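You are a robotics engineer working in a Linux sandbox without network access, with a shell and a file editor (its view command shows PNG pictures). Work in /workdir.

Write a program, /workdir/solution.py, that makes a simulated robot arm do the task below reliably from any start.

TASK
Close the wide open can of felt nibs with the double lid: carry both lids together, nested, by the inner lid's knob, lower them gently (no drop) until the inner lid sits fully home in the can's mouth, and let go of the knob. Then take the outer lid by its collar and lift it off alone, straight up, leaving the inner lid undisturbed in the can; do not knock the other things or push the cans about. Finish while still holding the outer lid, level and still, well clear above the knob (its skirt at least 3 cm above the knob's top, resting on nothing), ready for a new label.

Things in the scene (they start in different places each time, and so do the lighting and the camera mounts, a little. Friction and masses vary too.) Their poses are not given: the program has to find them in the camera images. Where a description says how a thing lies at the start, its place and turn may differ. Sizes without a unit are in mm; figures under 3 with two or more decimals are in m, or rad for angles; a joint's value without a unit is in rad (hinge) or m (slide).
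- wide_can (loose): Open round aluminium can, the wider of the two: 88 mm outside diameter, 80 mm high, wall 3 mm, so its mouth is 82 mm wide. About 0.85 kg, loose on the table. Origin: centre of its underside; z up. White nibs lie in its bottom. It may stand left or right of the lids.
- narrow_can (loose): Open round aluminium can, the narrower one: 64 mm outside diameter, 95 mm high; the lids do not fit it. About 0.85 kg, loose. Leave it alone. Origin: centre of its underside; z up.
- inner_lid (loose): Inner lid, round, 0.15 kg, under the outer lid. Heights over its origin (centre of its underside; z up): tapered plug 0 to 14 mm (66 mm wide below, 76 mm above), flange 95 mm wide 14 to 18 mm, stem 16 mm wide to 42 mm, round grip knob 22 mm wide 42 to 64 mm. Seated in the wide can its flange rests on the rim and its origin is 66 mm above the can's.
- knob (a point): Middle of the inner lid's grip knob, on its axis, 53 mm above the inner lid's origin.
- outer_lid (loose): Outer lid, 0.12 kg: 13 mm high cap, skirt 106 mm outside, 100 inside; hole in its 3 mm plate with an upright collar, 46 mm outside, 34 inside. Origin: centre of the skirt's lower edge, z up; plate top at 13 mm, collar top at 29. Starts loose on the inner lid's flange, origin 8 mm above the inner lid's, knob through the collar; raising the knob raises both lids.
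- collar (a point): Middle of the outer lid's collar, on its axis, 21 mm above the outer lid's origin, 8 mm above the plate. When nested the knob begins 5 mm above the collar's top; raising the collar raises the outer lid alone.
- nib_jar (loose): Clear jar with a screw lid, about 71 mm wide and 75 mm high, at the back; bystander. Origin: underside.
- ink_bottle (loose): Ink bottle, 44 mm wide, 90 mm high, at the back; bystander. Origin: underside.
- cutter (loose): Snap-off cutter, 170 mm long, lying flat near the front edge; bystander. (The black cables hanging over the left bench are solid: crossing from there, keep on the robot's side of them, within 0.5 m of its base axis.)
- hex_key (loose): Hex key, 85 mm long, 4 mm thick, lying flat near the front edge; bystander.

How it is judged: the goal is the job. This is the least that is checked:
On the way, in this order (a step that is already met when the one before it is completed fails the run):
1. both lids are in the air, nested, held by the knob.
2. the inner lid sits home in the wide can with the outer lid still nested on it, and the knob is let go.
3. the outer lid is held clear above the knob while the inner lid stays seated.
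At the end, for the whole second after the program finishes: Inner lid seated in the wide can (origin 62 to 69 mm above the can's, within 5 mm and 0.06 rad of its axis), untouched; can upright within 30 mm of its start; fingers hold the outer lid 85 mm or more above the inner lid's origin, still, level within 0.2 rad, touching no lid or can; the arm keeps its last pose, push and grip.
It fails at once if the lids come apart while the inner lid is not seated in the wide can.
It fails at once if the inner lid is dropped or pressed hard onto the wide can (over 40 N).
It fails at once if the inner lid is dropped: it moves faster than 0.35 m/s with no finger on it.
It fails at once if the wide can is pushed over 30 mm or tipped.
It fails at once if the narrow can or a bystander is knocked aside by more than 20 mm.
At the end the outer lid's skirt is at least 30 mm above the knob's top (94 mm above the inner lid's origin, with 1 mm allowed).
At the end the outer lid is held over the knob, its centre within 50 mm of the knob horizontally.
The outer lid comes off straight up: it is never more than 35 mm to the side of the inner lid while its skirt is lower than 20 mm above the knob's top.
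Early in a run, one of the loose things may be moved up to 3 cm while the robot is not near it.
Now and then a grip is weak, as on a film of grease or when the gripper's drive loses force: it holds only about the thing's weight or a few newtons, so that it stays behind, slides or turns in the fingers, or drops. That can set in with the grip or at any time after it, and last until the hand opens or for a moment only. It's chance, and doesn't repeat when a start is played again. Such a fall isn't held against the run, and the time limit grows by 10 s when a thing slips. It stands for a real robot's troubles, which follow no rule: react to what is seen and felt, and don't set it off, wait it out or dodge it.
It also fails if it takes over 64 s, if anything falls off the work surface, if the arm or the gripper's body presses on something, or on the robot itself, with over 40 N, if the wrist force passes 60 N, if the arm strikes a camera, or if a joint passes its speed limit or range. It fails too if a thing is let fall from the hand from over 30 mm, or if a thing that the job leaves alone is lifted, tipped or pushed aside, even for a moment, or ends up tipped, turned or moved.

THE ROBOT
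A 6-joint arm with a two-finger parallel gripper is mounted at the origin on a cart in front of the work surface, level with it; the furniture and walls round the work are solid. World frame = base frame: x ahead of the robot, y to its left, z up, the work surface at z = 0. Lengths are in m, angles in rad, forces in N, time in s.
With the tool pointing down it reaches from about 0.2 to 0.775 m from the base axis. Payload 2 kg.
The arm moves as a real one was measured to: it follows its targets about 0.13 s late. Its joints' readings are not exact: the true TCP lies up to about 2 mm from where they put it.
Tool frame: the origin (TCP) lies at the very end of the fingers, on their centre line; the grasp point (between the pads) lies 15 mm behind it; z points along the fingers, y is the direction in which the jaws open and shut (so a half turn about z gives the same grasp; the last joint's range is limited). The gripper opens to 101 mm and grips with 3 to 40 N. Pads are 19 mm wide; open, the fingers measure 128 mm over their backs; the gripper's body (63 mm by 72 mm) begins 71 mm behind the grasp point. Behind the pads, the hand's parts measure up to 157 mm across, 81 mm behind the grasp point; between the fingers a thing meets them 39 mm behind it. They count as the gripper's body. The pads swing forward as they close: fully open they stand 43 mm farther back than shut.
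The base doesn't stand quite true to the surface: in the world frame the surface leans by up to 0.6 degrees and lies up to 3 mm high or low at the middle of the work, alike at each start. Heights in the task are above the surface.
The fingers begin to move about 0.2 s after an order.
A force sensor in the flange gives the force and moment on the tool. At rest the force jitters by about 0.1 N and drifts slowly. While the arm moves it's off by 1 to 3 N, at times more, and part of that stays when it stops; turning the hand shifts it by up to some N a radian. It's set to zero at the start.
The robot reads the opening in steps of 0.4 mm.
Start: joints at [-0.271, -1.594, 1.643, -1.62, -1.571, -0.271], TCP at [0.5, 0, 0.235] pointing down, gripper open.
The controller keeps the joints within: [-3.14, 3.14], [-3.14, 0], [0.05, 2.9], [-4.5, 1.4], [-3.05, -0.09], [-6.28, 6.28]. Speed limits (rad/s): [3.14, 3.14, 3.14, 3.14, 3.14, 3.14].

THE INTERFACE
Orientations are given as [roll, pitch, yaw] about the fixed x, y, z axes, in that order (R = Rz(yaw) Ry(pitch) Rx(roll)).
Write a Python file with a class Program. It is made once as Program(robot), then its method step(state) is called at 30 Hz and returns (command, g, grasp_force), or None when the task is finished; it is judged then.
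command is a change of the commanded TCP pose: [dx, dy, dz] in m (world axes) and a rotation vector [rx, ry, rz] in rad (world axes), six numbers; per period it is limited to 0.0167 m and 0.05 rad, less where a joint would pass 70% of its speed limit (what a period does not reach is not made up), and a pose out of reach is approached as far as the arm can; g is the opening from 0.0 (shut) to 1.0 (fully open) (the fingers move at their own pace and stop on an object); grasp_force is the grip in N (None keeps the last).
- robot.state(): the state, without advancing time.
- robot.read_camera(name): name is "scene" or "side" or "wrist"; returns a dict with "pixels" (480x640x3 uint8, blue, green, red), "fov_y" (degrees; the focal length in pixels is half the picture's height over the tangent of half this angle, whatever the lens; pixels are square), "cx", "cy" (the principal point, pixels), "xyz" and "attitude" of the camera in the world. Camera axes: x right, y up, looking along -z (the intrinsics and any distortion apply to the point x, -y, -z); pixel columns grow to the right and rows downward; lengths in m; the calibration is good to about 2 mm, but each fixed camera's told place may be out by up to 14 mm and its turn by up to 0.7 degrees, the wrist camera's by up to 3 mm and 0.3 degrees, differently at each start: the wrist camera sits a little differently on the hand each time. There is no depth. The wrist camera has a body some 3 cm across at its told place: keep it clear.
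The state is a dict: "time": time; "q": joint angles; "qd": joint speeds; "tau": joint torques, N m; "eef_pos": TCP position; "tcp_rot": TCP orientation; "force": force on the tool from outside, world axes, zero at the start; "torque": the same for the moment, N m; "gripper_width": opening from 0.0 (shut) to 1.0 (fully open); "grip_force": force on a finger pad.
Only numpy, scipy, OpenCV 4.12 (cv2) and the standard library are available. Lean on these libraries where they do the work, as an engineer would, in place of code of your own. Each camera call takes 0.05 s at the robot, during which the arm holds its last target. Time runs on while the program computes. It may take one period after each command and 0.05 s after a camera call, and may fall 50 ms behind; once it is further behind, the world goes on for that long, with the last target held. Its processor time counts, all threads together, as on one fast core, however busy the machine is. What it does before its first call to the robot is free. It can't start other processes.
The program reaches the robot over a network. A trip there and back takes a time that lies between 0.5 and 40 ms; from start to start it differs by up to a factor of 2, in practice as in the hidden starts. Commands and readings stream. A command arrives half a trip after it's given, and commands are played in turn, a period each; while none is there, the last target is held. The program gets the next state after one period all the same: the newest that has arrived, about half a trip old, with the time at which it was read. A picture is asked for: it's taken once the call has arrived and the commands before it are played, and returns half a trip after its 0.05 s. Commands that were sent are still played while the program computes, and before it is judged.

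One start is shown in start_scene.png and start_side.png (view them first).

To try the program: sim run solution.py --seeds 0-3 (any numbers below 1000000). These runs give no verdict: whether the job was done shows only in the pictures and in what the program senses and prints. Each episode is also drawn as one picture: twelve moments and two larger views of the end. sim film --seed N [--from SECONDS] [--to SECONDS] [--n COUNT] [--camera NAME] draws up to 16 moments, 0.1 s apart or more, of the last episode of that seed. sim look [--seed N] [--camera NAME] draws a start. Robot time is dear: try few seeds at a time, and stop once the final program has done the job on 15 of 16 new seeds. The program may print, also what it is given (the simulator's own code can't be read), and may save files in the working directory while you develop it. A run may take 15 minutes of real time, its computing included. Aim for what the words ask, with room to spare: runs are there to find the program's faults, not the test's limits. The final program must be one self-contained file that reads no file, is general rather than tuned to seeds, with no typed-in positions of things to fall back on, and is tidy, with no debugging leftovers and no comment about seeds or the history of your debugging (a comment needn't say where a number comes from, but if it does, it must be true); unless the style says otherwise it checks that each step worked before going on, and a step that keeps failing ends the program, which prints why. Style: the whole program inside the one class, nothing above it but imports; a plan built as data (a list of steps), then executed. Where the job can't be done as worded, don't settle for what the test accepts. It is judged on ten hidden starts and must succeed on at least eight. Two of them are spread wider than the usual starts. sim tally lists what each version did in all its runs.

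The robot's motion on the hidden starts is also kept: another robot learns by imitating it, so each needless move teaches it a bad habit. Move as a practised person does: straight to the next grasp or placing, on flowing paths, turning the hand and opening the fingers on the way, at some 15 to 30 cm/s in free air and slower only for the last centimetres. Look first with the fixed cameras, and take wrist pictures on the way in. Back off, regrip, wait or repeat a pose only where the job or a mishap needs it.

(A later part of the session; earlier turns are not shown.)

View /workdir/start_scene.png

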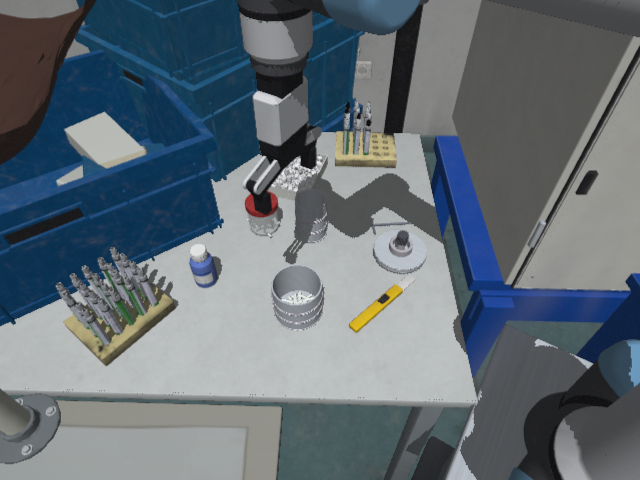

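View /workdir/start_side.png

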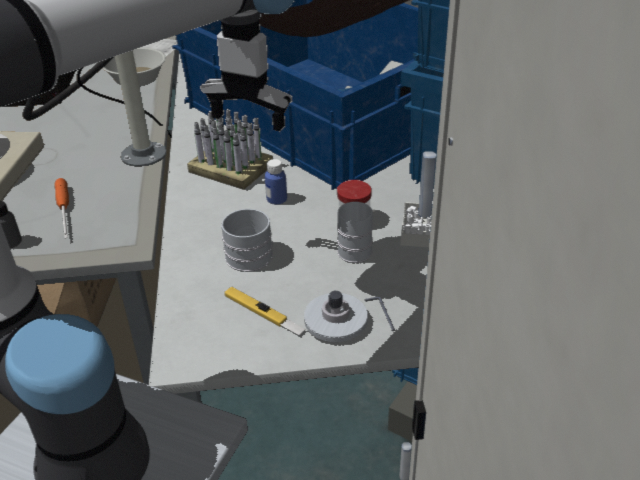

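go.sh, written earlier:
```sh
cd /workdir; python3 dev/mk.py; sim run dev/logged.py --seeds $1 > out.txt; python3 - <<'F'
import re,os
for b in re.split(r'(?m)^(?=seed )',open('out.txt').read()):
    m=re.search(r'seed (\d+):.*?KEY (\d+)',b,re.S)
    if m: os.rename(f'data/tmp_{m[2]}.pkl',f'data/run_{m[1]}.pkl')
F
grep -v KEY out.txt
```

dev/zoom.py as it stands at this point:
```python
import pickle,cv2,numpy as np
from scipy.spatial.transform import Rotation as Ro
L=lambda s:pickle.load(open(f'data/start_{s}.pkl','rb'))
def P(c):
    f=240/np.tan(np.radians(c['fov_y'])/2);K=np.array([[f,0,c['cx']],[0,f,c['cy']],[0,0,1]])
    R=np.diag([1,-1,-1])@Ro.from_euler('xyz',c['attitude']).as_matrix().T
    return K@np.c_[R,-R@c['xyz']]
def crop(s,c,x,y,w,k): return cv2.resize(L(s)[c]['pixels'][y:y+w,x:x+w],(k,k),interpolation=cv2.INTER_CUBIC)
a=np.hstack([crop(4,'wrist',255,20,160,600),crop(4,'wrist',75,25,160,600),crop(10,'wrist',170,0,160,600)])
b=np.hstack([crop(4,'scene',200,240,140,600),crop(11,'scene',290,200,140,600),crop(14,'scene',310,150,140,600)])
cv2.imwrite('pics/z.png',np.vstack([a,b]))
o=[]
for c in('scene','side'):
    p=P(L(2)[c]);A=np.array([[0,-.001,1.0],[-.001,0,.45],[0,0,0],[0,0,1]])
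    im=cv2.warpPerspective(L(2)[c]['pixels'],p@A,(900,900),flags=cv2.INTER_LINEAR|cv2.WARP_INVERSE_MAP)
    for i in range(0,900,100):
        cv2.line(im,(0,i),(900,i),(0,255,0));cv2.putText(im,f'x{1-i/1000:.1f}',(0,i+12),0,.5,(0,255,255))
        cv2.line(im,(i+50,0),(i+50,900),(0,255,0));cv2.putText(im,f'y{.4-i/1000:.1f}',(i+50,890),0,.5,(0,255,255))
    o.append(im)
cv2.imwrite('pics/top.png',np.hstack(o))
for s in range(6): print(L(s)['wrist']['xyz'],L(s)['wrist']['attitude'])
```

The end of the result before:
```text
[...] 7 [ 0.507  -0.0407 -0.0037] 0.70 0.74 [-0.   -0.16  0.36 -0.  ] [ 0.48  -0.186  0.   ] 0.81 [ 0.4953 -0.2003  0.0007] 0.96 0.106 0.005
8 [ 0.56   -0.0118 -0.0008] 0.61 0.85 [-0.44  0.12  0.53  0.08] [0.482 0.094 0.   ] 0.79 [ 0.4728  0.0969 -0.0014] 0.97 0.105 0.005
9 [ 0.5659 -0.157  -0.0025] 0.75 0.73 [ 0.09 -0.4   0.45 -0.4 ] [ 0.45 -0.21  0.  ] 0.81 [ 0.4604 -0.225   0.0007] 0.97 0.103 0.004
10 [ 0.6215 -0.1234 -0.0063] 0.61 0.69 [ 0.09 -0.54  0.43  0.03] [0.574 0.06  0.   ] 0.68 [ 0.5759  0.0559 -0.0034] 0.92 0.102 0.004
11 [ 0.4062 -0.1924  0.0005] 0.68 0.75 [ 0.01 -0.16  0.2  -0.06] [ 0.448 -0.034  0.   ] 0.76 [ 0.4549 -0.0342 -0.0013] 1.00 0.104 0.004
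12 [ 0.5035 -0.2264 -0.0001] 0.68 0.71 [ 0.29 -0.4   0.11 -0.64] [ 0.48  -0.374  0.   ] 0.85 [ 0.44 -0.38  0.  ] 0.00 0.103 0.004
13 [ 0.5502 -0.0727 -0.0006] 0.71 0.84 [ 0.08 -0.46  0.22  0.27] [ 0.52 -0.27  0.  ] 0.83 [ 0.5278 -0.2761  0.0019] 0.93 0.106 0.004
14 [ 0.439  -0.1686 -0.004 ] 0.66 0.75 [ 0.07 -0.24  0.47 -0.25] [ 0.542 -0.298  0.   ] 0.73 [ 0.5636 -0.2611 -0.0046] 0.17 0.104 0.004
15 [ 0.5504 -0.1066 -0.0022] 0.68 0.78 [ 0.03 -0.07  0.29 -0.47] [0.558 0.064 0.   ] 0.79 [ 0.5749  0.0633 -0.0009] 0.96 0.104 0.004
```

```bash
cd /workdir; bash dev/go.sh 0-1; ls pics
cat > dev/tr.py <<'E'
import sys,pickle,numpy as np
np.set_printoptions(precision=2,suppress=True,linewidth=200,floatmode='fixed')
log,pics=pickle.load(open(f'data/run_{sys.argv[1]}.pkl','rb'))
a,b,k=float(sys.argv[2]),float(sys.argv[3]),int(sys.argv[4])
for st,tg,o,c in log[::k]:
    if a<=st['time']<=b: print(f"{st['time']:.2f}",st['eef_pos']*1e3,(tg-st['eef_pos'])*1e3,'F',st['force'],'M',st['torque'][:2]*10,f"w{st['gripper_width']*101:.1f} g{st['grip_force']:.1f} cpu{c*1e3:.0f}")
E
python3 dev/tr.py 0 0 20 2
```

```text
seed 0: ran (9.9 s)
  peaks (forces smoothed over 0.04 s; joint_speed as a share of its limit): {'wrist_N': 15.56, 'joint_speed': 0.2}
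  printed:
    0.00 locate 4 [ 0.5031 -0.0674 -0.0024] 0.47 0.68
    0.00 locate 4 [ 0.51   -0.0636 -0.0027] 0.76 0.78
    [ 0.51003322 -0.06358964 -0.00271756] [0.61694158 0.00978514 0.        ] 0.7313030362129211 0.8142802715301514
    0.77 locate 4 [ 0.5099 -0.0632 -0.0023] 0.79 0.72
    tcp [ 0.52142601 -0.05567048  0.14791408] [ 0.51704643 -0.05862214  0.14308921] [ 0.52784467 -0.05139471  0.15167838] [ 0.53734876 -0.04447734  0.155     ]
    3.28 locate 3 [ 0.5211 -0.057   0.1048] 0.39 0.53
    off [-0.0003147  -0.00133155 -0.0431465 ]
    3.28 locate 2 [ 6.201e-01  8.800e-03 -5.000e-04] 0.53 0.85
    seat 0.06558985737072866 -0.0020898573707286427
    5.67 locate 4 [0.6205 0.0087 0.0641] 0.6 0.5
seed 1: ran (9.84 s)
  peaks (forces smoothed over 0.04 s; joint_speed as a share of its limit): {'wrist_N': 17.94, 'joint_speed': 0.19}
  printed:
    0.00 locate 4 [ 0.5501 -0.0655 -0.0089] 0.59 0.79
    0.00 locate 4 [ 0.5425 -0.0669 -0.0035] 0.72 0.76
    [ 0.54248682 -0.06692755 -0.00353221] [ 0.53235858 -0.2334016   0.        ] 0.748075544834137 0.796497106552124
    0.74 locate 4 [ 0.5419 -0.0658 -0.0033] 0.65 0.68
    tcp [ 0.5398782  -0.1051622   0.15400891] [ 0.54035329 -0.09785584  0.15339898] [ 0.53918314 -0.11680085  0.15445072] [ 0.53804634 -0.13374324  0.155     ]
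    3.38 locate 3 [ 0.5399 -0.1043  0.11  ] 0.35 0.47
    off [ 6.44824710e-05  8.63948190e-04 -4.39812299e-02]
    3.38 locate 2 [ 0.5377 -0.2457  0.0006] 0.78 0.78
    seat 0.06626682534764744 -0.002266825347647397
    5.69 locate 4 [ 0.5379 -0.2461  0.0645] 0.57 0.52
seed 0 drawn, picture: /workdir/pics/film_20_0.png
seed 1 drawn, picture: /workdir/pics/film_20_1.png
2 run
film_20_0.png
film_20_1.png
look_1.png
m_scene.png
m_side.png
m_wrist.png
top.png
z.png
0.00 [499.99   0.01 234.98] [ 0.10 -0.63 -0.65] F [0.00 0.00 0.00] M [-0.00 -0.01] w100.9 g0.0 cpu179
0.23 [499.99   0.01 234.99] [ 0.82 -5.24 -5.53] F [-0.06 -0.01 -0.09] M [-0.05  0.07] w100.9 g0.0 cpu0
0.30 [500.09  -0.35 234.70] [  1.98 -12.89 -14.17] F [-0.41  0.32  0.60] M [0.66 0.18] w100.9 g0.0 cpu0
0.37 [500.56  -2.59 232.42] [  3.13 -20.82 -24.03] F [-0.60  1.34  1.12] M [1.18 0.27] w100.9 g0.0 cpu0
0.43 [501.55  -7.81 226.82] [  3.89 -26.72 -32.93] F [-0.51  0.76  1.21] M [1.19 0.31] w99.7 g0.0 cpu0
0.50 [502.90 -15.77 217.55] [  4.25 -29.57 -39.67] F [-0.18  0.65  1.15] M [0.77 0.14] w95.4 g0.0 cpu0
0.57 [504.52 -25.58 205.43] [  4.09 -29.04 -44.21] F [-0.08  1.01 -0.55] M [0.49 0.06] w89.4 g0.0 cpu0
0.63 [506.22 -36.11 191.05] [  3.42 -25.01 -46.30] F [-0.44  0.86 -0.02] M [-0.05 -0.04] w81.9 g0.0 cpu0
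0.70 [507.80 -46.17 175.28] [  2.23 -17.41 -45.97] F [-0.79 -0.28  0.29] M [-0.50 -0.11] w73.2 g0.0 cpu0
0.77 [509.05 -54.54 158.97] [  0.97  -9.03 -43.59] F [-1.26 -0.66  1.16] M [-0.87 -0.05] w62.9 g0.0 cpu24
0.93 [509.54 -62.62 127.52] [  0.42  -0.77 -25.86] F [-0.15 -0.23 -2.05] M [-0.36  0.25] w45.1 g0.0 cpu0
0.99 [510.12 -63.36 121.56] [ -0.22   0.13 -32.29] F [0.19 0.32 1.29] M [-0.09 -0.23] w45.1 g0.0 cpu0
1.06 [510.37 -63.56 111.75] [ -0.49   0.36 -32.03] F [-0.30  0.40  0.64] M [-0.03  0.02] w45.1 g0.0 cpu0
1.12 [510.20 -63.42  99.85] [ -0.32   0.21 -27.85] F [-0.19  0.46  0.00] M [-0.00 -0.01] w45.1 g0.0 cpu0
1.19 [509.98 -63.25  88.74] [ -0.10   0.05 -24.71] F [-0.06  0.10 -0.44] M [0.18 0.12] w45.1 g0.0 cpu0
1.26 [509.90 -63.20  79.46] [ -0.02  -0.00 -22.98] F [-0.21  0.11  0.13] M [ 0.13 -0.03] w45.1 g0.0 cpu0
1.32 [509.95 -63.23  71.13] [ -0.07   0.03 -21.10] F [-0.56  0.10 -0.08] M [0.08 0.10] w45.1 g0.0 cpu0
1.39 [509.94 -63.22  63.23] [ -0.06   0.02 -17.88] F [-0.33  0.63 -0.48] M [0.12 0.06] w45.1 g0.0 cpu0
1.46 [509.88 -63.20  56.02] [ -0.00  -0.00 -12.92] F [ 0.02 -0.17 -0.71] M [-0.06 -0.10] w45.1 g0.0 cpu0
1.52 [509.83 -63.19  50.06] [ 0.06 -0.02 -7.06] F [-0.52  0.23  0.07] M [0.05 0.01] w45.1 g0.0 cpu0
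1.59 [509.74 -63.14  46.01] [ 0.15 -0.06 -3.01] F [-0.17  0.45 -0.15] M [0.19 0.06] w45.1 g0.0 cpu0
1.66 [509.76 -63.17  44.04] [ 0.12 -0.04 -1.04] F [ 0.36  0.32 -0.24] M [ 0.10 -0.01] w45.1 g0.0 cpu0
1.73 [509.80 -63.18  43.31] [ 0.09 -0.03 -0.31] F [-0.12  0.46 -0.30] M [0.10 0.08] w45.1 g0.0 cpu0
1.79 [509.85 -63.19  43.11] [ 0.03 -0.01 -0.11] F [ 0.05  0.49 -0.37] M [ 0.03 -0.07] w42.7 g0.0 cpu0
1.86 [509.87 -63.20  43.04] [ 0.01 -0.00 -0.04] F [-0.07 -0.10 -0.36] M [ 0.09 -0.10] w34.8 g0.0 cpu0
1.93 [509.88 -63.19  43.01] [ 0.00 -0.01 -0.01] F [ 0.47  0.34 -0.37] M [0.08 0.00] w26.1 g0.0 cpu0
1.99 [510.03 -63.20  43.20] [-0.14 -0.00 -0.20] F [-0.26  1.26  2.59] M [2.31 1.42] w21.4 g12.6 cpu0
2.06 [510.02 -63.19  43.19] [-0.14 -0.01 -0.19] F [-0.18  1.10  2.52] M [1.88 1.17] w21.4 g12.5 cpu0
2.12 [510.03 -63.19  43.20] [-0.15 -0.01 -0.20] F [-0.33  0.89  2.36] M [1.79 1.21] w21.4 g12.5 cpu0
2.19 [510.02 -63.20  43.18] [-0.14 -0.01 -0.18] F [-0.43  0.85  2.22] M [1.85 1.24] w21.4 g12.5 cpu0
2.26 [510.01 -63.20  43.17] [-0.13 -0.01 -0.17] F [-0.14  0.96  2.29] M [1.79 1.22] w21.4 g12.5 cpu0
2.33 [510.02 -63.19  43.18] [-0.14 -0.01 -0.18] F [-0.18  0.76  2.27] M [1.89 1.15] w21.4 g12.5 cpu0
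2.39 [510.02 -63.19  43.19] [-0.14 -0.01 -0.19] F [-0.02  0.94  2.09] M [1.90 1.12] w21.4 g12.5 cpu0
2.55 [510.01 -63.20  43.18] [-0.13 -0.00  2.33] F [-0.19  0.88  2.20] M [1.85 1.17] w21.4 g12.5 cpu0
2.62 [510.01 -63.18  43.22] [-0.12 -0.02  9.18] F [ 0.85  0.72 -0.02] M [ 0.78 -2.06] w21.4 g12.3 cpu0
2.68 [509.59 -63.08  43.93] [ 0.29 -0.12 18.79] F [-0.20  0.15 -4.62] M [0.00 0.42] w21.4 g12.8 cpu0
2.75 [509.38 -63.01  47.62] [ 0.50 -0.20 27.91] F [-0.22  0.43 -4.95] M [-0.09  0.21] w21.4 g12.8 cpu1
2.82 [509.41 -63.03  54.89] [ 0.47 -0.17 34.97] F [ 0.12  0.16 -4.52] M [-0.10  0.17] w21.4 g12.8 cpu0
2.88 [509.53 -63.07  65.23] [ 0.35 -0.13 39.56] F [ 0.07 -0.38 -4.17] M [-0.02  0.05] w21.4 g12.8 cpu0
2.95 [509.68 -63.13  77.86] [ 0.20 -0.07 41.48] F [ 0.13  0.25 -3.57] M [-0.05  0.13] w21.4 g12.8 cpu0
3.02 [509.83 -63.19  91.88] [ 0.58  0.35 40.70] F [-0.56 -1.20 -2.90] M [-0.09  0.03] w21.4 g12.8 cpu0
3.08 [509.95 -63.22 106.36] [ 4.48  3.11 37.18] F [ 0.27  0.81 -3.04] M [-0.03  0.12] w21.4 g12.8 cpu0
3.15 [510.31 -63.06 120.37] [11.44  7.95 30.92] F [-0.38 -0.11 -3.61] M [-0.71  1.30] w21.4 g12.8 cpu0
3.22 [512.30 -61.77 132.94] [19.35 13.42 21.92] F [-1.21 -1.07 -2.14] M [-1.21  2.05] w21.4 g12.8 cpu0
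3.28 [517.05 -58.62 143.09] [26.62 18.30 11.91] F [-1.07 -0.72 -2.61] M [-1.33  1.99] w21.4 g12.8 cpu36
3.44 [533.75 -47.13 153.77] [24.28 15.73  1.23] F [ 0.60  0.82 -2.61] M [ 1.59 -1.91] w21.4 g12.8 cpu0
3.51 [538.39 -43.79 154.39] [34.37 21.58  0.61] F [-1.93 -0.74 -3.86] M [-2.12  4.33] w21.4 g12.8 cpu0
3.58 [548.02 -37.78 154.80] [37.94 24.42  0.20] F [-1.41 -0.87 -3.43] M [-1.37  2.47] w21.4 g12.8 cpu0
3.64 [560.86 -29.89 155.01] [36.96 24.62 -0.01] F [-1.11 -0.39 -4.25] M [-0.54  0.63] w21.4 g12.8 cpu0
3.71 [574.27 -21.29 154.99] [33.62 22.87  0.01] F [-0.15 -0.70 -3.30] M [-0.02 -0.31] w21.4 g12.8 cpu0
3.77 [586.94 -12.81 154.91] [28.48 19.53 -0.42] F [ 0.17 -0.31 -2.89] M [ 0.28 -0.61] w21.4 g12.8 cpu0
3.84 [598.29  -5.05 154.83] [21.41 14.70 -3.99] F [ 0.36  0.41 -3.09] M [ 0.81 -0.99] w21.4 g12.8 cpu0
3.91 [607.73   1.42 154.52] [12.67  8.70 -9.89] F [ 0.96  0.83 -3.27] M [ 1.06 -1.42] w21.4 g12.8 cpu0
3.98 [614.61   6.11 152.77] [  5.79   4.01 -15.77] F [ 0.76  0.55 -2.44] M [ 1.47 -2.10] w21.4 g12.8 cpu0
4.04 [618.24   8.68 148.62] [  2.17   1.45 -19.54] F [ 0.50  0.68 -2.13] M [ 1.06 -1.38] w21.4 g12.8 cpu0
4.11 [619.59   9.68 142.54] [  0.81   0.44 -20.52] F [ 0.44  0.18 -2.22] M [ 0.45 -0.53] w21.4 g12.8 cpu0
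4.17 [620.06  10.01 135.29] [  0.35   0.11 -18.34] F [-0.11 -0.20 -2.87] M [ 0.17 -0.13] w21.4 g12.8 cpu0
4.24 [620.16  10.12 127.95] [  0.25  -0.00 -13.95] F [-0.00 -0.31 -2.68] M [-0.08 -0.06] w21.4 g12.8 cpu0
4.31 [620.12  10.17 121.57] [ 0.29 -0.04 -8.57] F [-0.02  0.10 -4.22] M [-0.04  0.07] w21.4 g12.8 cpu0
4.38 [620.05  10.17 116.93] [ 0.36 -0.05 -4.93] F [-0.41  0.42 -3.68] M [-0.04  0.10] w21.4 g12.8 cpu0
4.44 [620.11  10.17 114.34] [ 0.29 -0.05 -3.34] F [ 0.16  0.02 -3.27] M [-0.03 -0.00] w21.4 g12.8 cpu0
4.51 [620.14  10.17 112.78] [ 0.26 -0.04 -2.78] F [-0.02 -0.14 -3.11] M [-0.11  0.12] w21.4 g12.8 cpu0
4.58 [620.17  10.18 111.61] [ 0.24 -0.06 -2.61] F [-0.14  0.20 -3.16] M [0.03 0.07] w21.4 g12.8 cpu0
4.64 [620.19  10.17 110.56] [ 0.22 -0.04 -2.56] F [-0.05 -0.08 -2.93] M [-0.10  0.19] w21.4 g12.8 cpu0
4.71 [620.20  10.16 109.55] [ 0.21 -0.04 -2.55] F [-0.27  0.04 -2.69] M [0.08 0.06] w21.4 g12.8 cpu0
4.78 [620.22  10.16 108.59] [ 0.18 -0.04 -1.94] F [-2.41  0.16  6.80] M [1.46 6.89] w21.4 g13.7 cpu0
4.84 [620.69  10.08 108.42] [-0.28  0.04 -0.87] F [-3.13  0.78 13.44] M [1.85 9.47] w21.4 g14.3 cpu0
4.91 [620.99  10.04 108.36] [-0.58  0.08  0.07] F [-3.37  0.61 15.97] M [ 2.23 11.17] w21.4 g14.6 cpu0
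4.97 [620.97  10.04 108.48] [-0.56  0.08  0.11] F [-1.46  0.26  9.61] M [1.06 4.02] w21.4 g14.0 cpu0
5.04 [620.74  10.08 108.50] [-0.33  0.04  0.09] F [-0.05 -0.26 -0.14] M [ 0.15 -0.37] w23.4 g0.0 cpu0
5.11 [620.44  10.12 108.42] [-0.04 -0.00  0.17] F [-0.33 -0.13  0.40] M [-0.01  0.16] w31.7 g0.0 cpu0
5.17 [620.44  10.12 108.54] [-0.03  0.00  0.05] F [-0.36 -0.16  0.30] M [-0.03  0.15] w40.0 g0.0 cpu0
5.24 [620.42  10.12 108.58] [-0.02  0.00  0.01] F [-0.33 -0.06  0.35] M [0.02 0.16] w48.7 g0.0 cpu0
5.31 [620.42  10.12 108.60] [-0.02  0.00 -0.01] F [-0.25 -0.05  0.17] M [0.04 0.18] w57.0 g0.0 cpu0
5.38 [620.42  10.13 108.61] [-0.01 -0.00 -0.02] F [-0.15  0.17  0.23] M [0.05 0.03] w63.7 g0.0 cpu0
5.44 [620.41  10.13 108.61] [-0.01 -0.00 -0.02] F [-0.49  0.09  0.38] M [0.00 0.10] w64.1 g0.0 cpu0
5.51 [620.41  10.13 108.60] [-0.00 -0.01 -0.01] F [-0.19 -0.02  0.27] M [0.10 0.10] w64.1 g0.0 cpu0
5.58 [620.42  10.11 108.60] [-0.01  0.01 -0.01] F [-0.04  0.03 -0.24] M [0.02 0.03] w64.1 g0.0 cpu0
5.64 [620.42  10.12 108.61] [-0.02  0.00 -0.02] F [-0.09  0.01  0.09] M [-0.00  0.02] w64.1 g0.0 cpu0
5.81 [620.40  10.13 108.59] [ 0.00 -0.01 -2.17] F [-0.06  0.37 -0.00] M [0.10 0.02] w64.1 g0.0 cpu0
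5.88 [620.42  10.12 108.56] [-0.02  0.01 -7.40] F [-0.18 -0.25  0.43] M [0.03 0.08] w64.1 g0.0 cpu0
5.94 [620.53  10.11 107.73] [ -0.12   0.02 -13.13] F [ 0.12 -0.08  0.56] M [-0.10 -0.08] w64.1 g0.0 cpu0
6.01 [620.58  10.09 104.68] [ -0.17   0.03 -16.08] F [-0.11  0.63  0.81] M [0.11 0.02] w64.1 g0.0 cpu0
6.08 [620.59  10.10  99.65] [ -0.19   0.02 -14.69] F [-0.16  0.58  0.49] M [ 0.13 -0.00] w64.1 g0.0 cpu0
6.14 [620.48  10.12  93.79] [-0.07  0.00 -9.20] F [-0.26  0.22  0.28] M [0.12 0.00] w64.1 g0.0 cpu0
6.21 [620.32  10.15  88.78] [ 0.08 -0.02 -4.20] F [-0.26 -0.29 -0.46] M [ 0.02 -0.06] w64.1 g0.0 cpu0
6.28 [620.30  10.15  86.07] [ 0.11 -0.03 -1.48] F [-0.31  0.25 -0.27] M [0.13 0.09] w64.1 g0.0 cpu0
6.34 [620.31  10.14  85.04] [ 0.09 -0.01 -0.45] F [ 0.05  0.31 -0.13] M [ 0.12 -0.00] w64.1 g0.0 cpu0
6.41 [620.37  10.14  84.73] [ 0.04 -0.02 -0.14] F [ 0.16  0.34 -0.04] M [ 0.14 -0.20] w62.1 g0.0 cpu0
6.47 [620.39  10.13  84.64] [ 0.01 -0.01 -0.05] F [-0.10  0.66  0.28] M [ 0.18 -0.13] w53.8 g0.0 cpu0
6.54 [620.40  10.13  84.61] [ 0.00 -0.00 -0.02] F [-0.38 -0.07  1.11] M [1.26 0.39] w45.1 g0.7 cpu0
6.61 [620.55  10.12  84.81] [-0.14  0.00 -0.22] F [-0.02  0.62  2.29] M [0.68 0.07] w44.3 g15.5 cpu0
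6.67 [620.54  10.13  84.80] [-0.14 -0.01 -0.21] F [-0.28  0.48  2.38] M [0.85 0.35] w44.3 g15.5 cpu0
6.74 [620.55  10.13  84.81] [-0.14 -0.00 -0.22] F [-0.27  0.58  2.18] M [0.86 0.35] w44.3 g15.5 cpu0
6.81 [620.53  10.13  84.79] [-0.13 -0.00 -0.20] F [-0.05  0.23  2.10] M [0.86 0.27] w44.3 g15.5 cpu0
6.88 [620.55  10.13  84.81] [-0.14 -0.01 -0.22] F [-0.32  0.24  2.18] M [0.89 0.39] w44.3 g15.5 cpu0
6.94 [620.55  10.12  84.80] [-0.14  0.00 -0.22] F [-0.26  0.50  2.11] M [0.88 0.42] w44.3 g15.5 cpu0
7.01 [620.55  10.12  84.81] [-0.14  0.00 -0.22] F [-0.16  0.28  2.35] M [0.89 0.27] w44.3 g15.5 cpu0
7.17 [620.55  10.12  84.80] [-0.14  0.01  1.75] F [-0.37  0.66  1.94] M [0.84 0.37] w44.3 g15.5 cpu0
7.24 [620.54  10.12  84.83] [-0.14  0.01  7.16] F [0.55 0.44 0.70] M [ 0.49 -1.33] w44.3 g15.4 cpu0
7.31 [620.26  10.16  85.37] [ 0.15 -0.04 14.90] F [ 0.10  0.10 -2.13] M [0.02 0.06] w44.3 g15.2 cpu0
7.38 [620.10  10.17  88.25] [ 0.30 -0.05 22.52] F [ 0.40  0.22 -2.35] M [0.02 0.11] w44.3 g15.2 cpu0
7.44 [620.11  10.18  94.03] [ 0.29 -0.06 28.81] F [-0.44  0.53 -2.79] M [-0.05  0.04] w44.3 g15.2 cpu0
7.51 [620.20  10.16 102.44] [ 0.21 -0.03 33.41] F [-0.35  0.71 -2.56] M [0.05 0.06] w44.3 g15.2 cpu0
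7.58 [620.29  10.14 112.90] [ 0.12 -0.02 36.26] F [ 0.23  0.45 -2.81] M [0.01 0.02] w44.3 g15.2 cpu0
7.64 [620.39  10.13 124.83] [ 0.02 -0.01 37.30] F [-0.12 -0.01 -2.12] M [0.10 0.03] w44.3 g15.2 cpu0
7.71 [620.47  10.11 137.64] [-0.07  0.01 36.48] F [-0.39  0.71 -1.93] M [-0.03  0.07] w44.3 g15.2 cpu0
7.78 [620.55  10.10 150.66] [-0.14  0.03 33.84] F [-0.29  0.57 -1.59] M [0.09 0.14] w44.3 g15.2 cpu0
7.84 [620.60  10.10 163.26] [-0.19  0.03 29.36] F [ 0.26  0.32 -1.09] M [-0.01  0.07] w44.3 g15.2 cpu0
7.91 [620.62  10.09 174.79] [-0.21  0.03 23.08] F [-0.12  0.93 -0.77] M [ 0.03 -0.05] w44.3 g15.2 cpu0
7.97 [620.62  10.09 184.63] [-0.21  0.03 14.96] F [-0.55 -0.10 -1.16] M [0.01 0.01] w44.3 g15.2 cpu0
8.04 [620.62  10.09 192.13] [-0.22  0.04  7.46] F [-0.13  0.52 -1.03] M [ 0.14 -0.03] w44.3 g15.2 cpu0
8.11 [620.60  10.08 196.71] [-0.20  0.04  2.88] F [ 0.11  0.13 -0.74] M [0.07 0.03] w44.3 g15.2 cpu0
8.18 [620.51  10.11 198.58] [-0.11  0.01  1.01] F [-0.16  0.34 -1.27] M [-0.00  0.09] w44.3 g15.2 cpu0
8.24 [620.42  10.12 199.18] [-0.02  0.01  0.41] F [-0.33  0.04 -1.23] M [-0.01  0.23] w44.3 g15.2 cpu0
8.31 [620.37  10.13 199.36] [ 0.04 -0.01  0.23] F [-0.40 -0.06 -1.34] M [-0.11  0.17] w44.3 g15.2 cpu30
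```

View /workdir/pics/film_20_0.png

```bash
cd /workdir; cat > dev/pics.py <<'E'
import sys,pickle,numpy as np,cv2
ims=[]
for s in sys.argv[1:]:
    log,pics=pickle.load(open(f'data/run_{s}.pkl','rb'))
    for t,n,c in pics:
        if t>0 and n=='wrist':
            im=c['pixels'].copy();cv2.putText(im,f'{s} t={t:.2f}',(5,20),0,.7,(0,0,255),2);ims.append(im)
while len(ims)%3: ims.append(ims[0]*0)
cv2.imwrite('pics/p.png',np.vstack([np.hstack(ims[i:i+3]) for i in range(0,len(ims),3)]))
E
python3 dev/pics.py 0 1
```

View /workdir/pics/p.png

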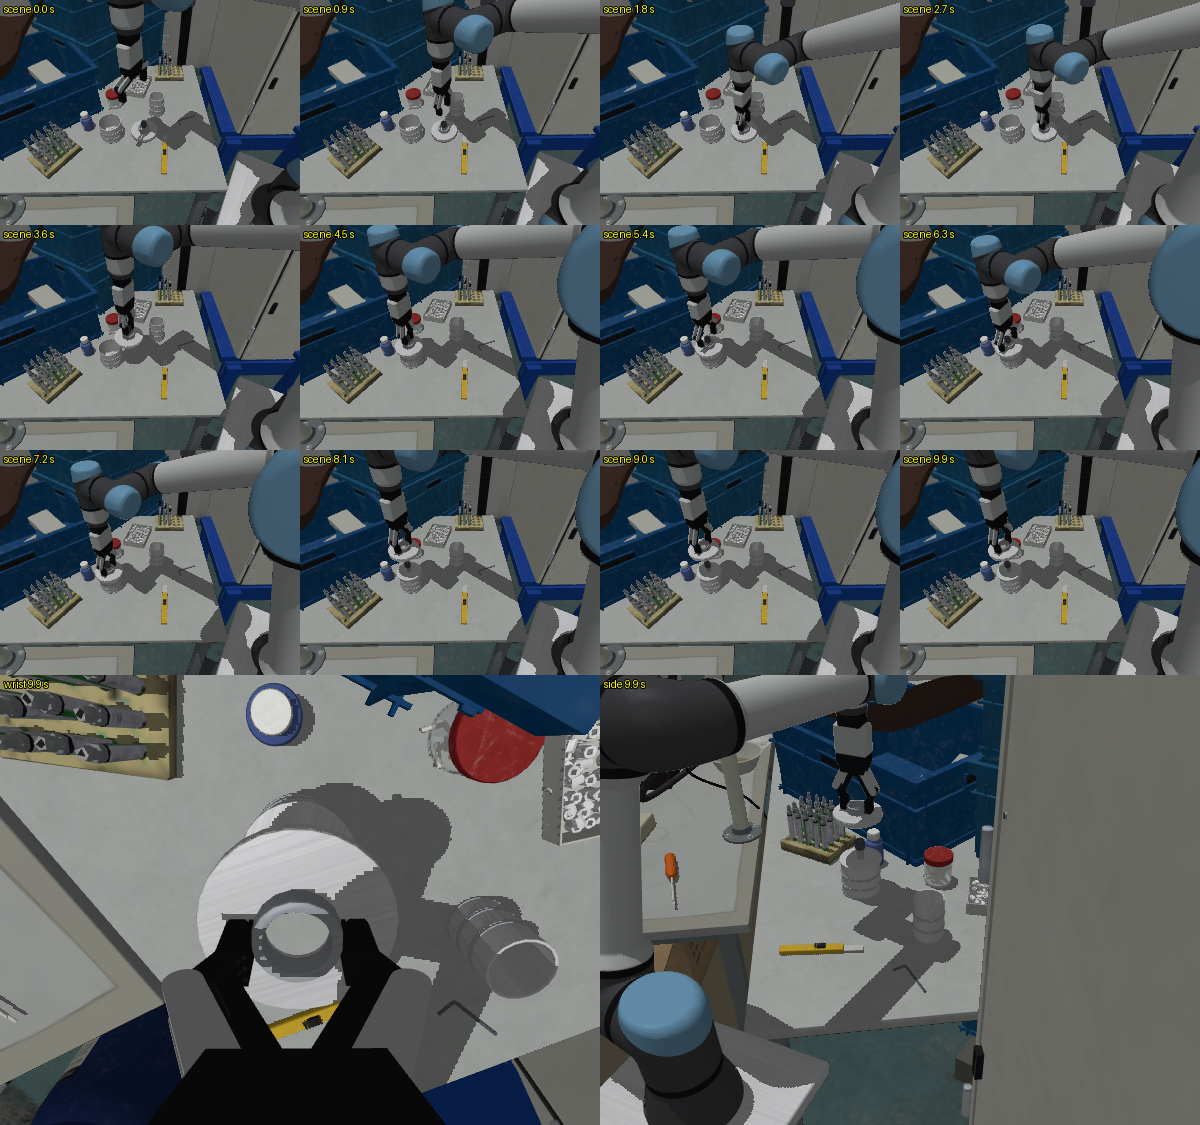

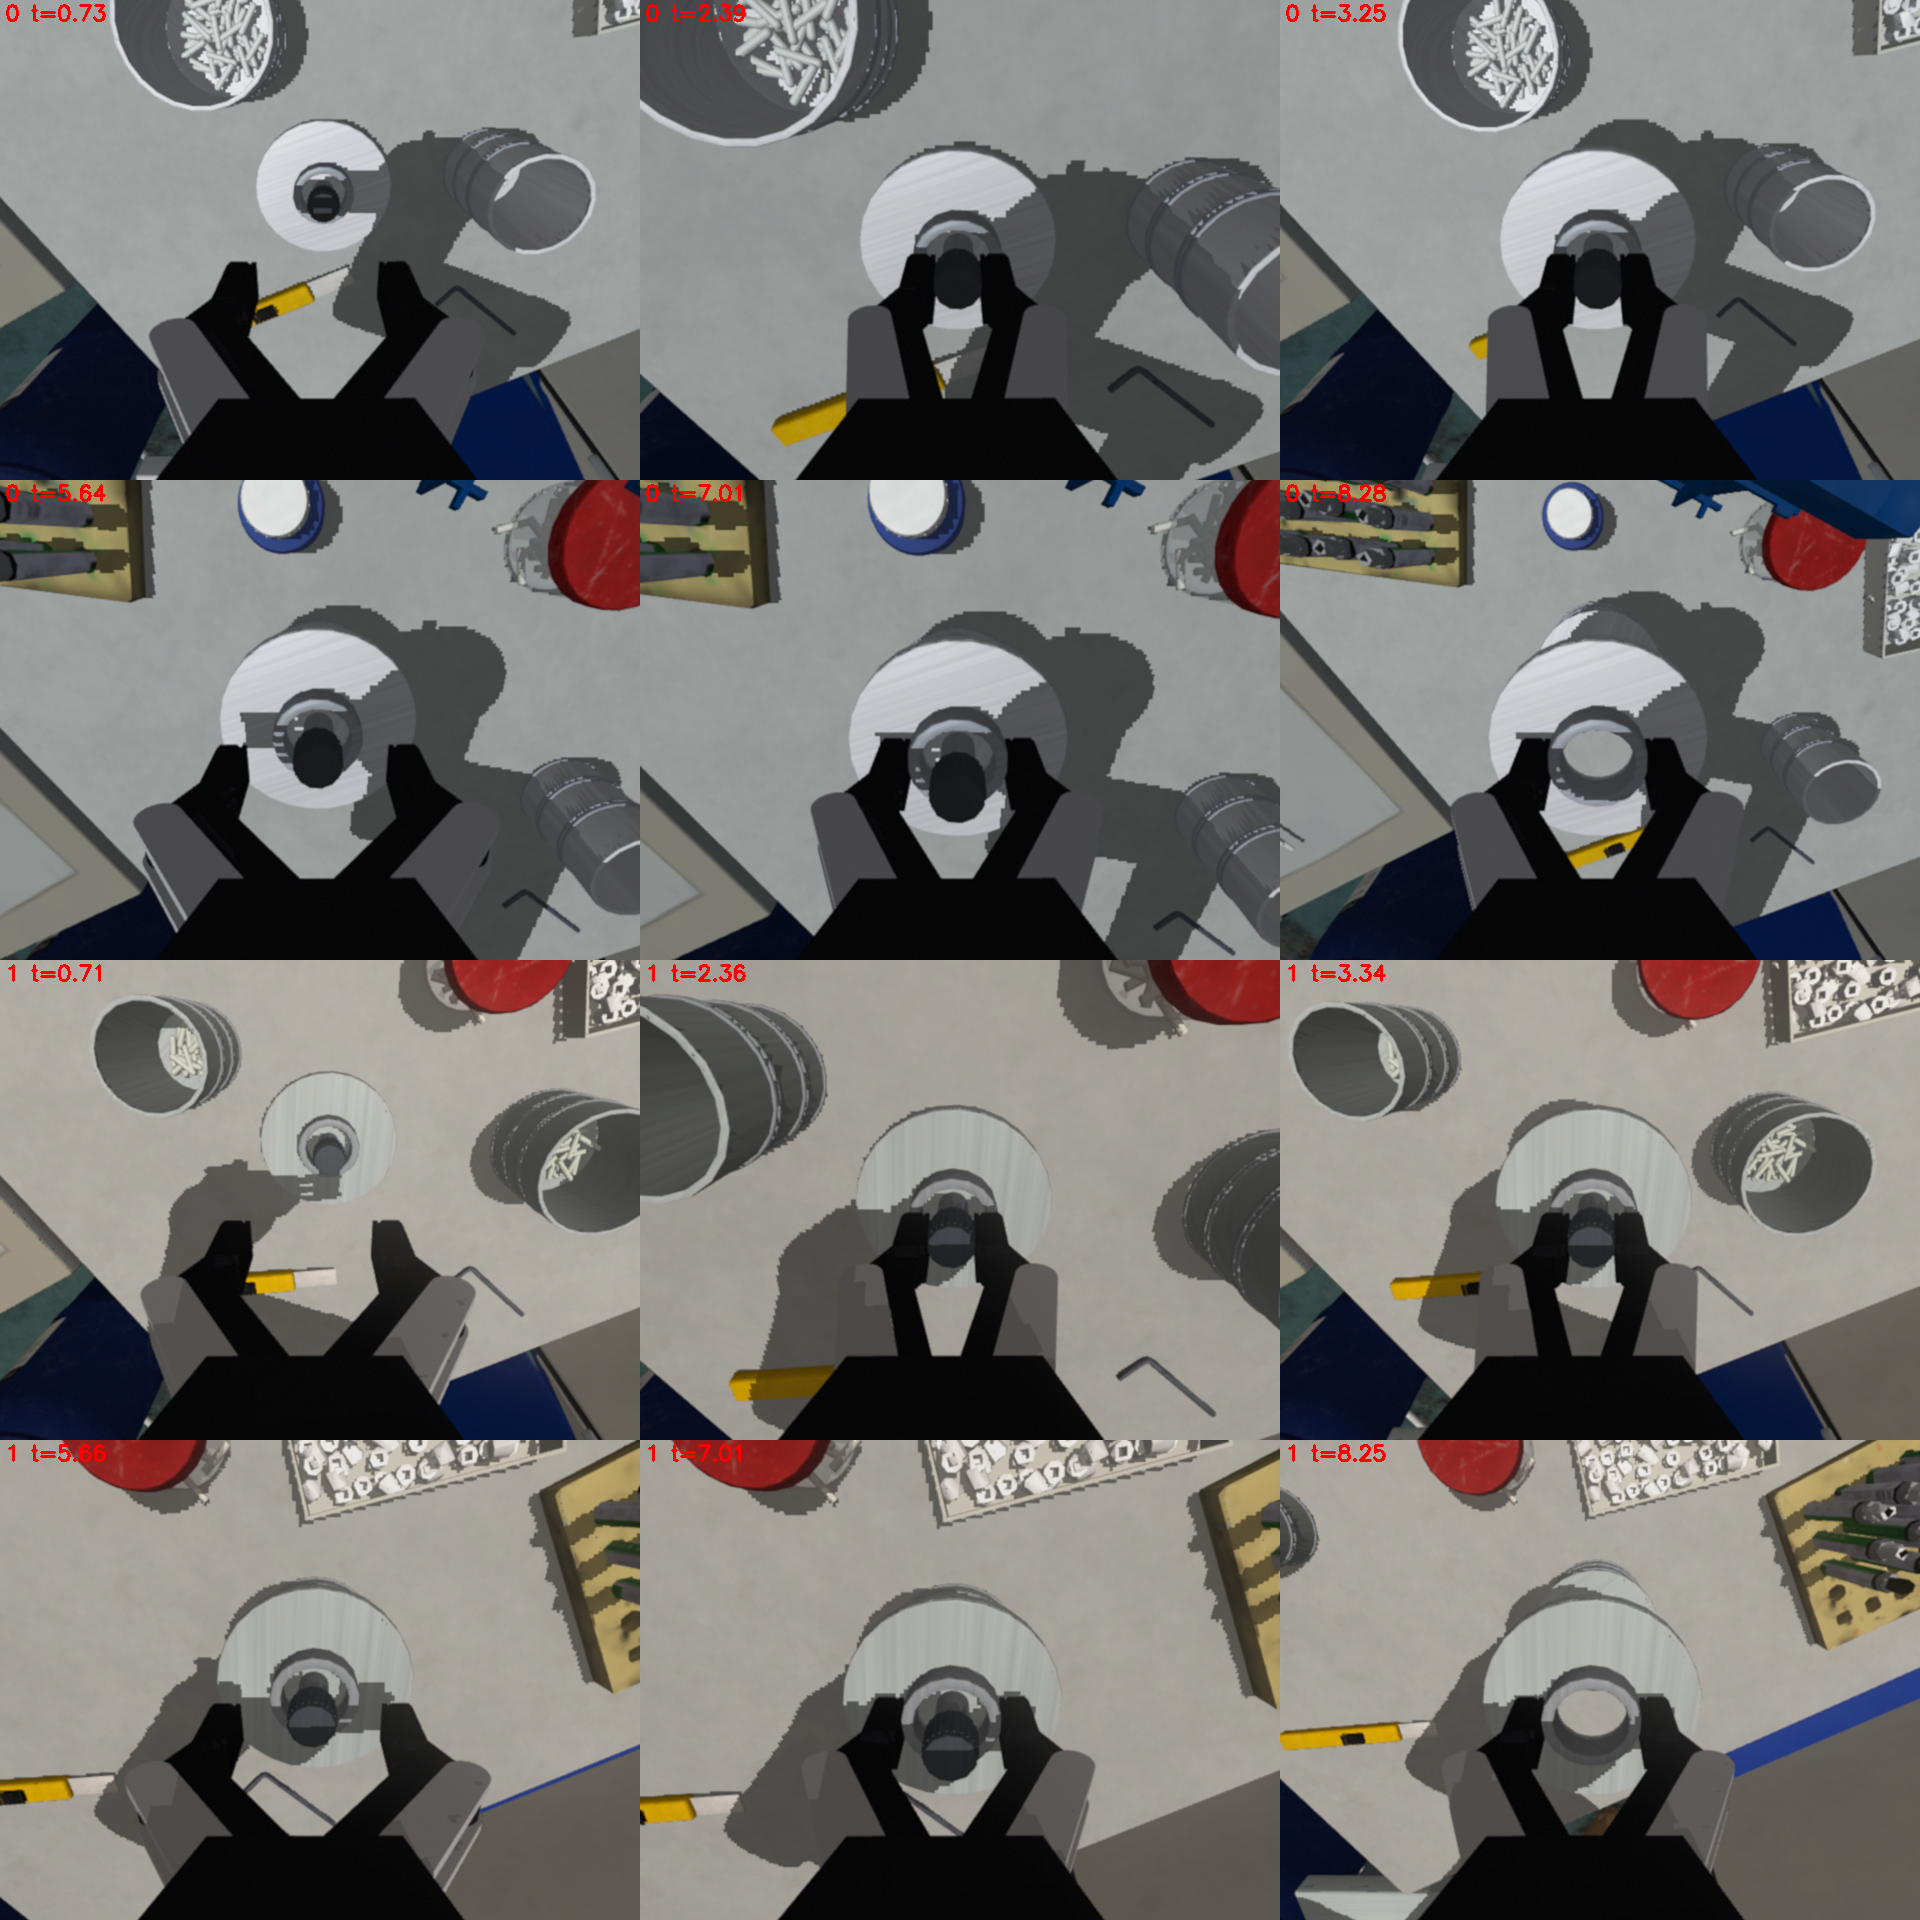

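```bash
cd /workdir; cat > dev/z2.py <<'E'
import pickle,cv2,numpy as np
d=pickle.load(open('data/start_7.pkl','rb'))
o=[]
for c,x,y in(('scene',120,20),('side',260,0)):
    im=cv2.convertScaleAbs(cv2.resize(d[c]['pixels'][y:y+240,x:x+240],None,fx=4,fy=4,interpolation=cv2.INTER_CUBIC),alpha=1.8)
    for i in range(0,240,20):
        cv2.putText(im,str(x+i),(i*4,12),0,.4,(0,255,255));cv2.putText(im,str(y+i),(0,i*4+4),0,.4,(0,255,255))
        for j in range(0,240,20): cv2.circle(im,(i*4,j*4),1,(0,255,255))
    o.append(im)
cv2.imwrite('pics/z.png',np.hstack(o))
E
python3 dev/z2.py
```

View /workdir/pics/z.png

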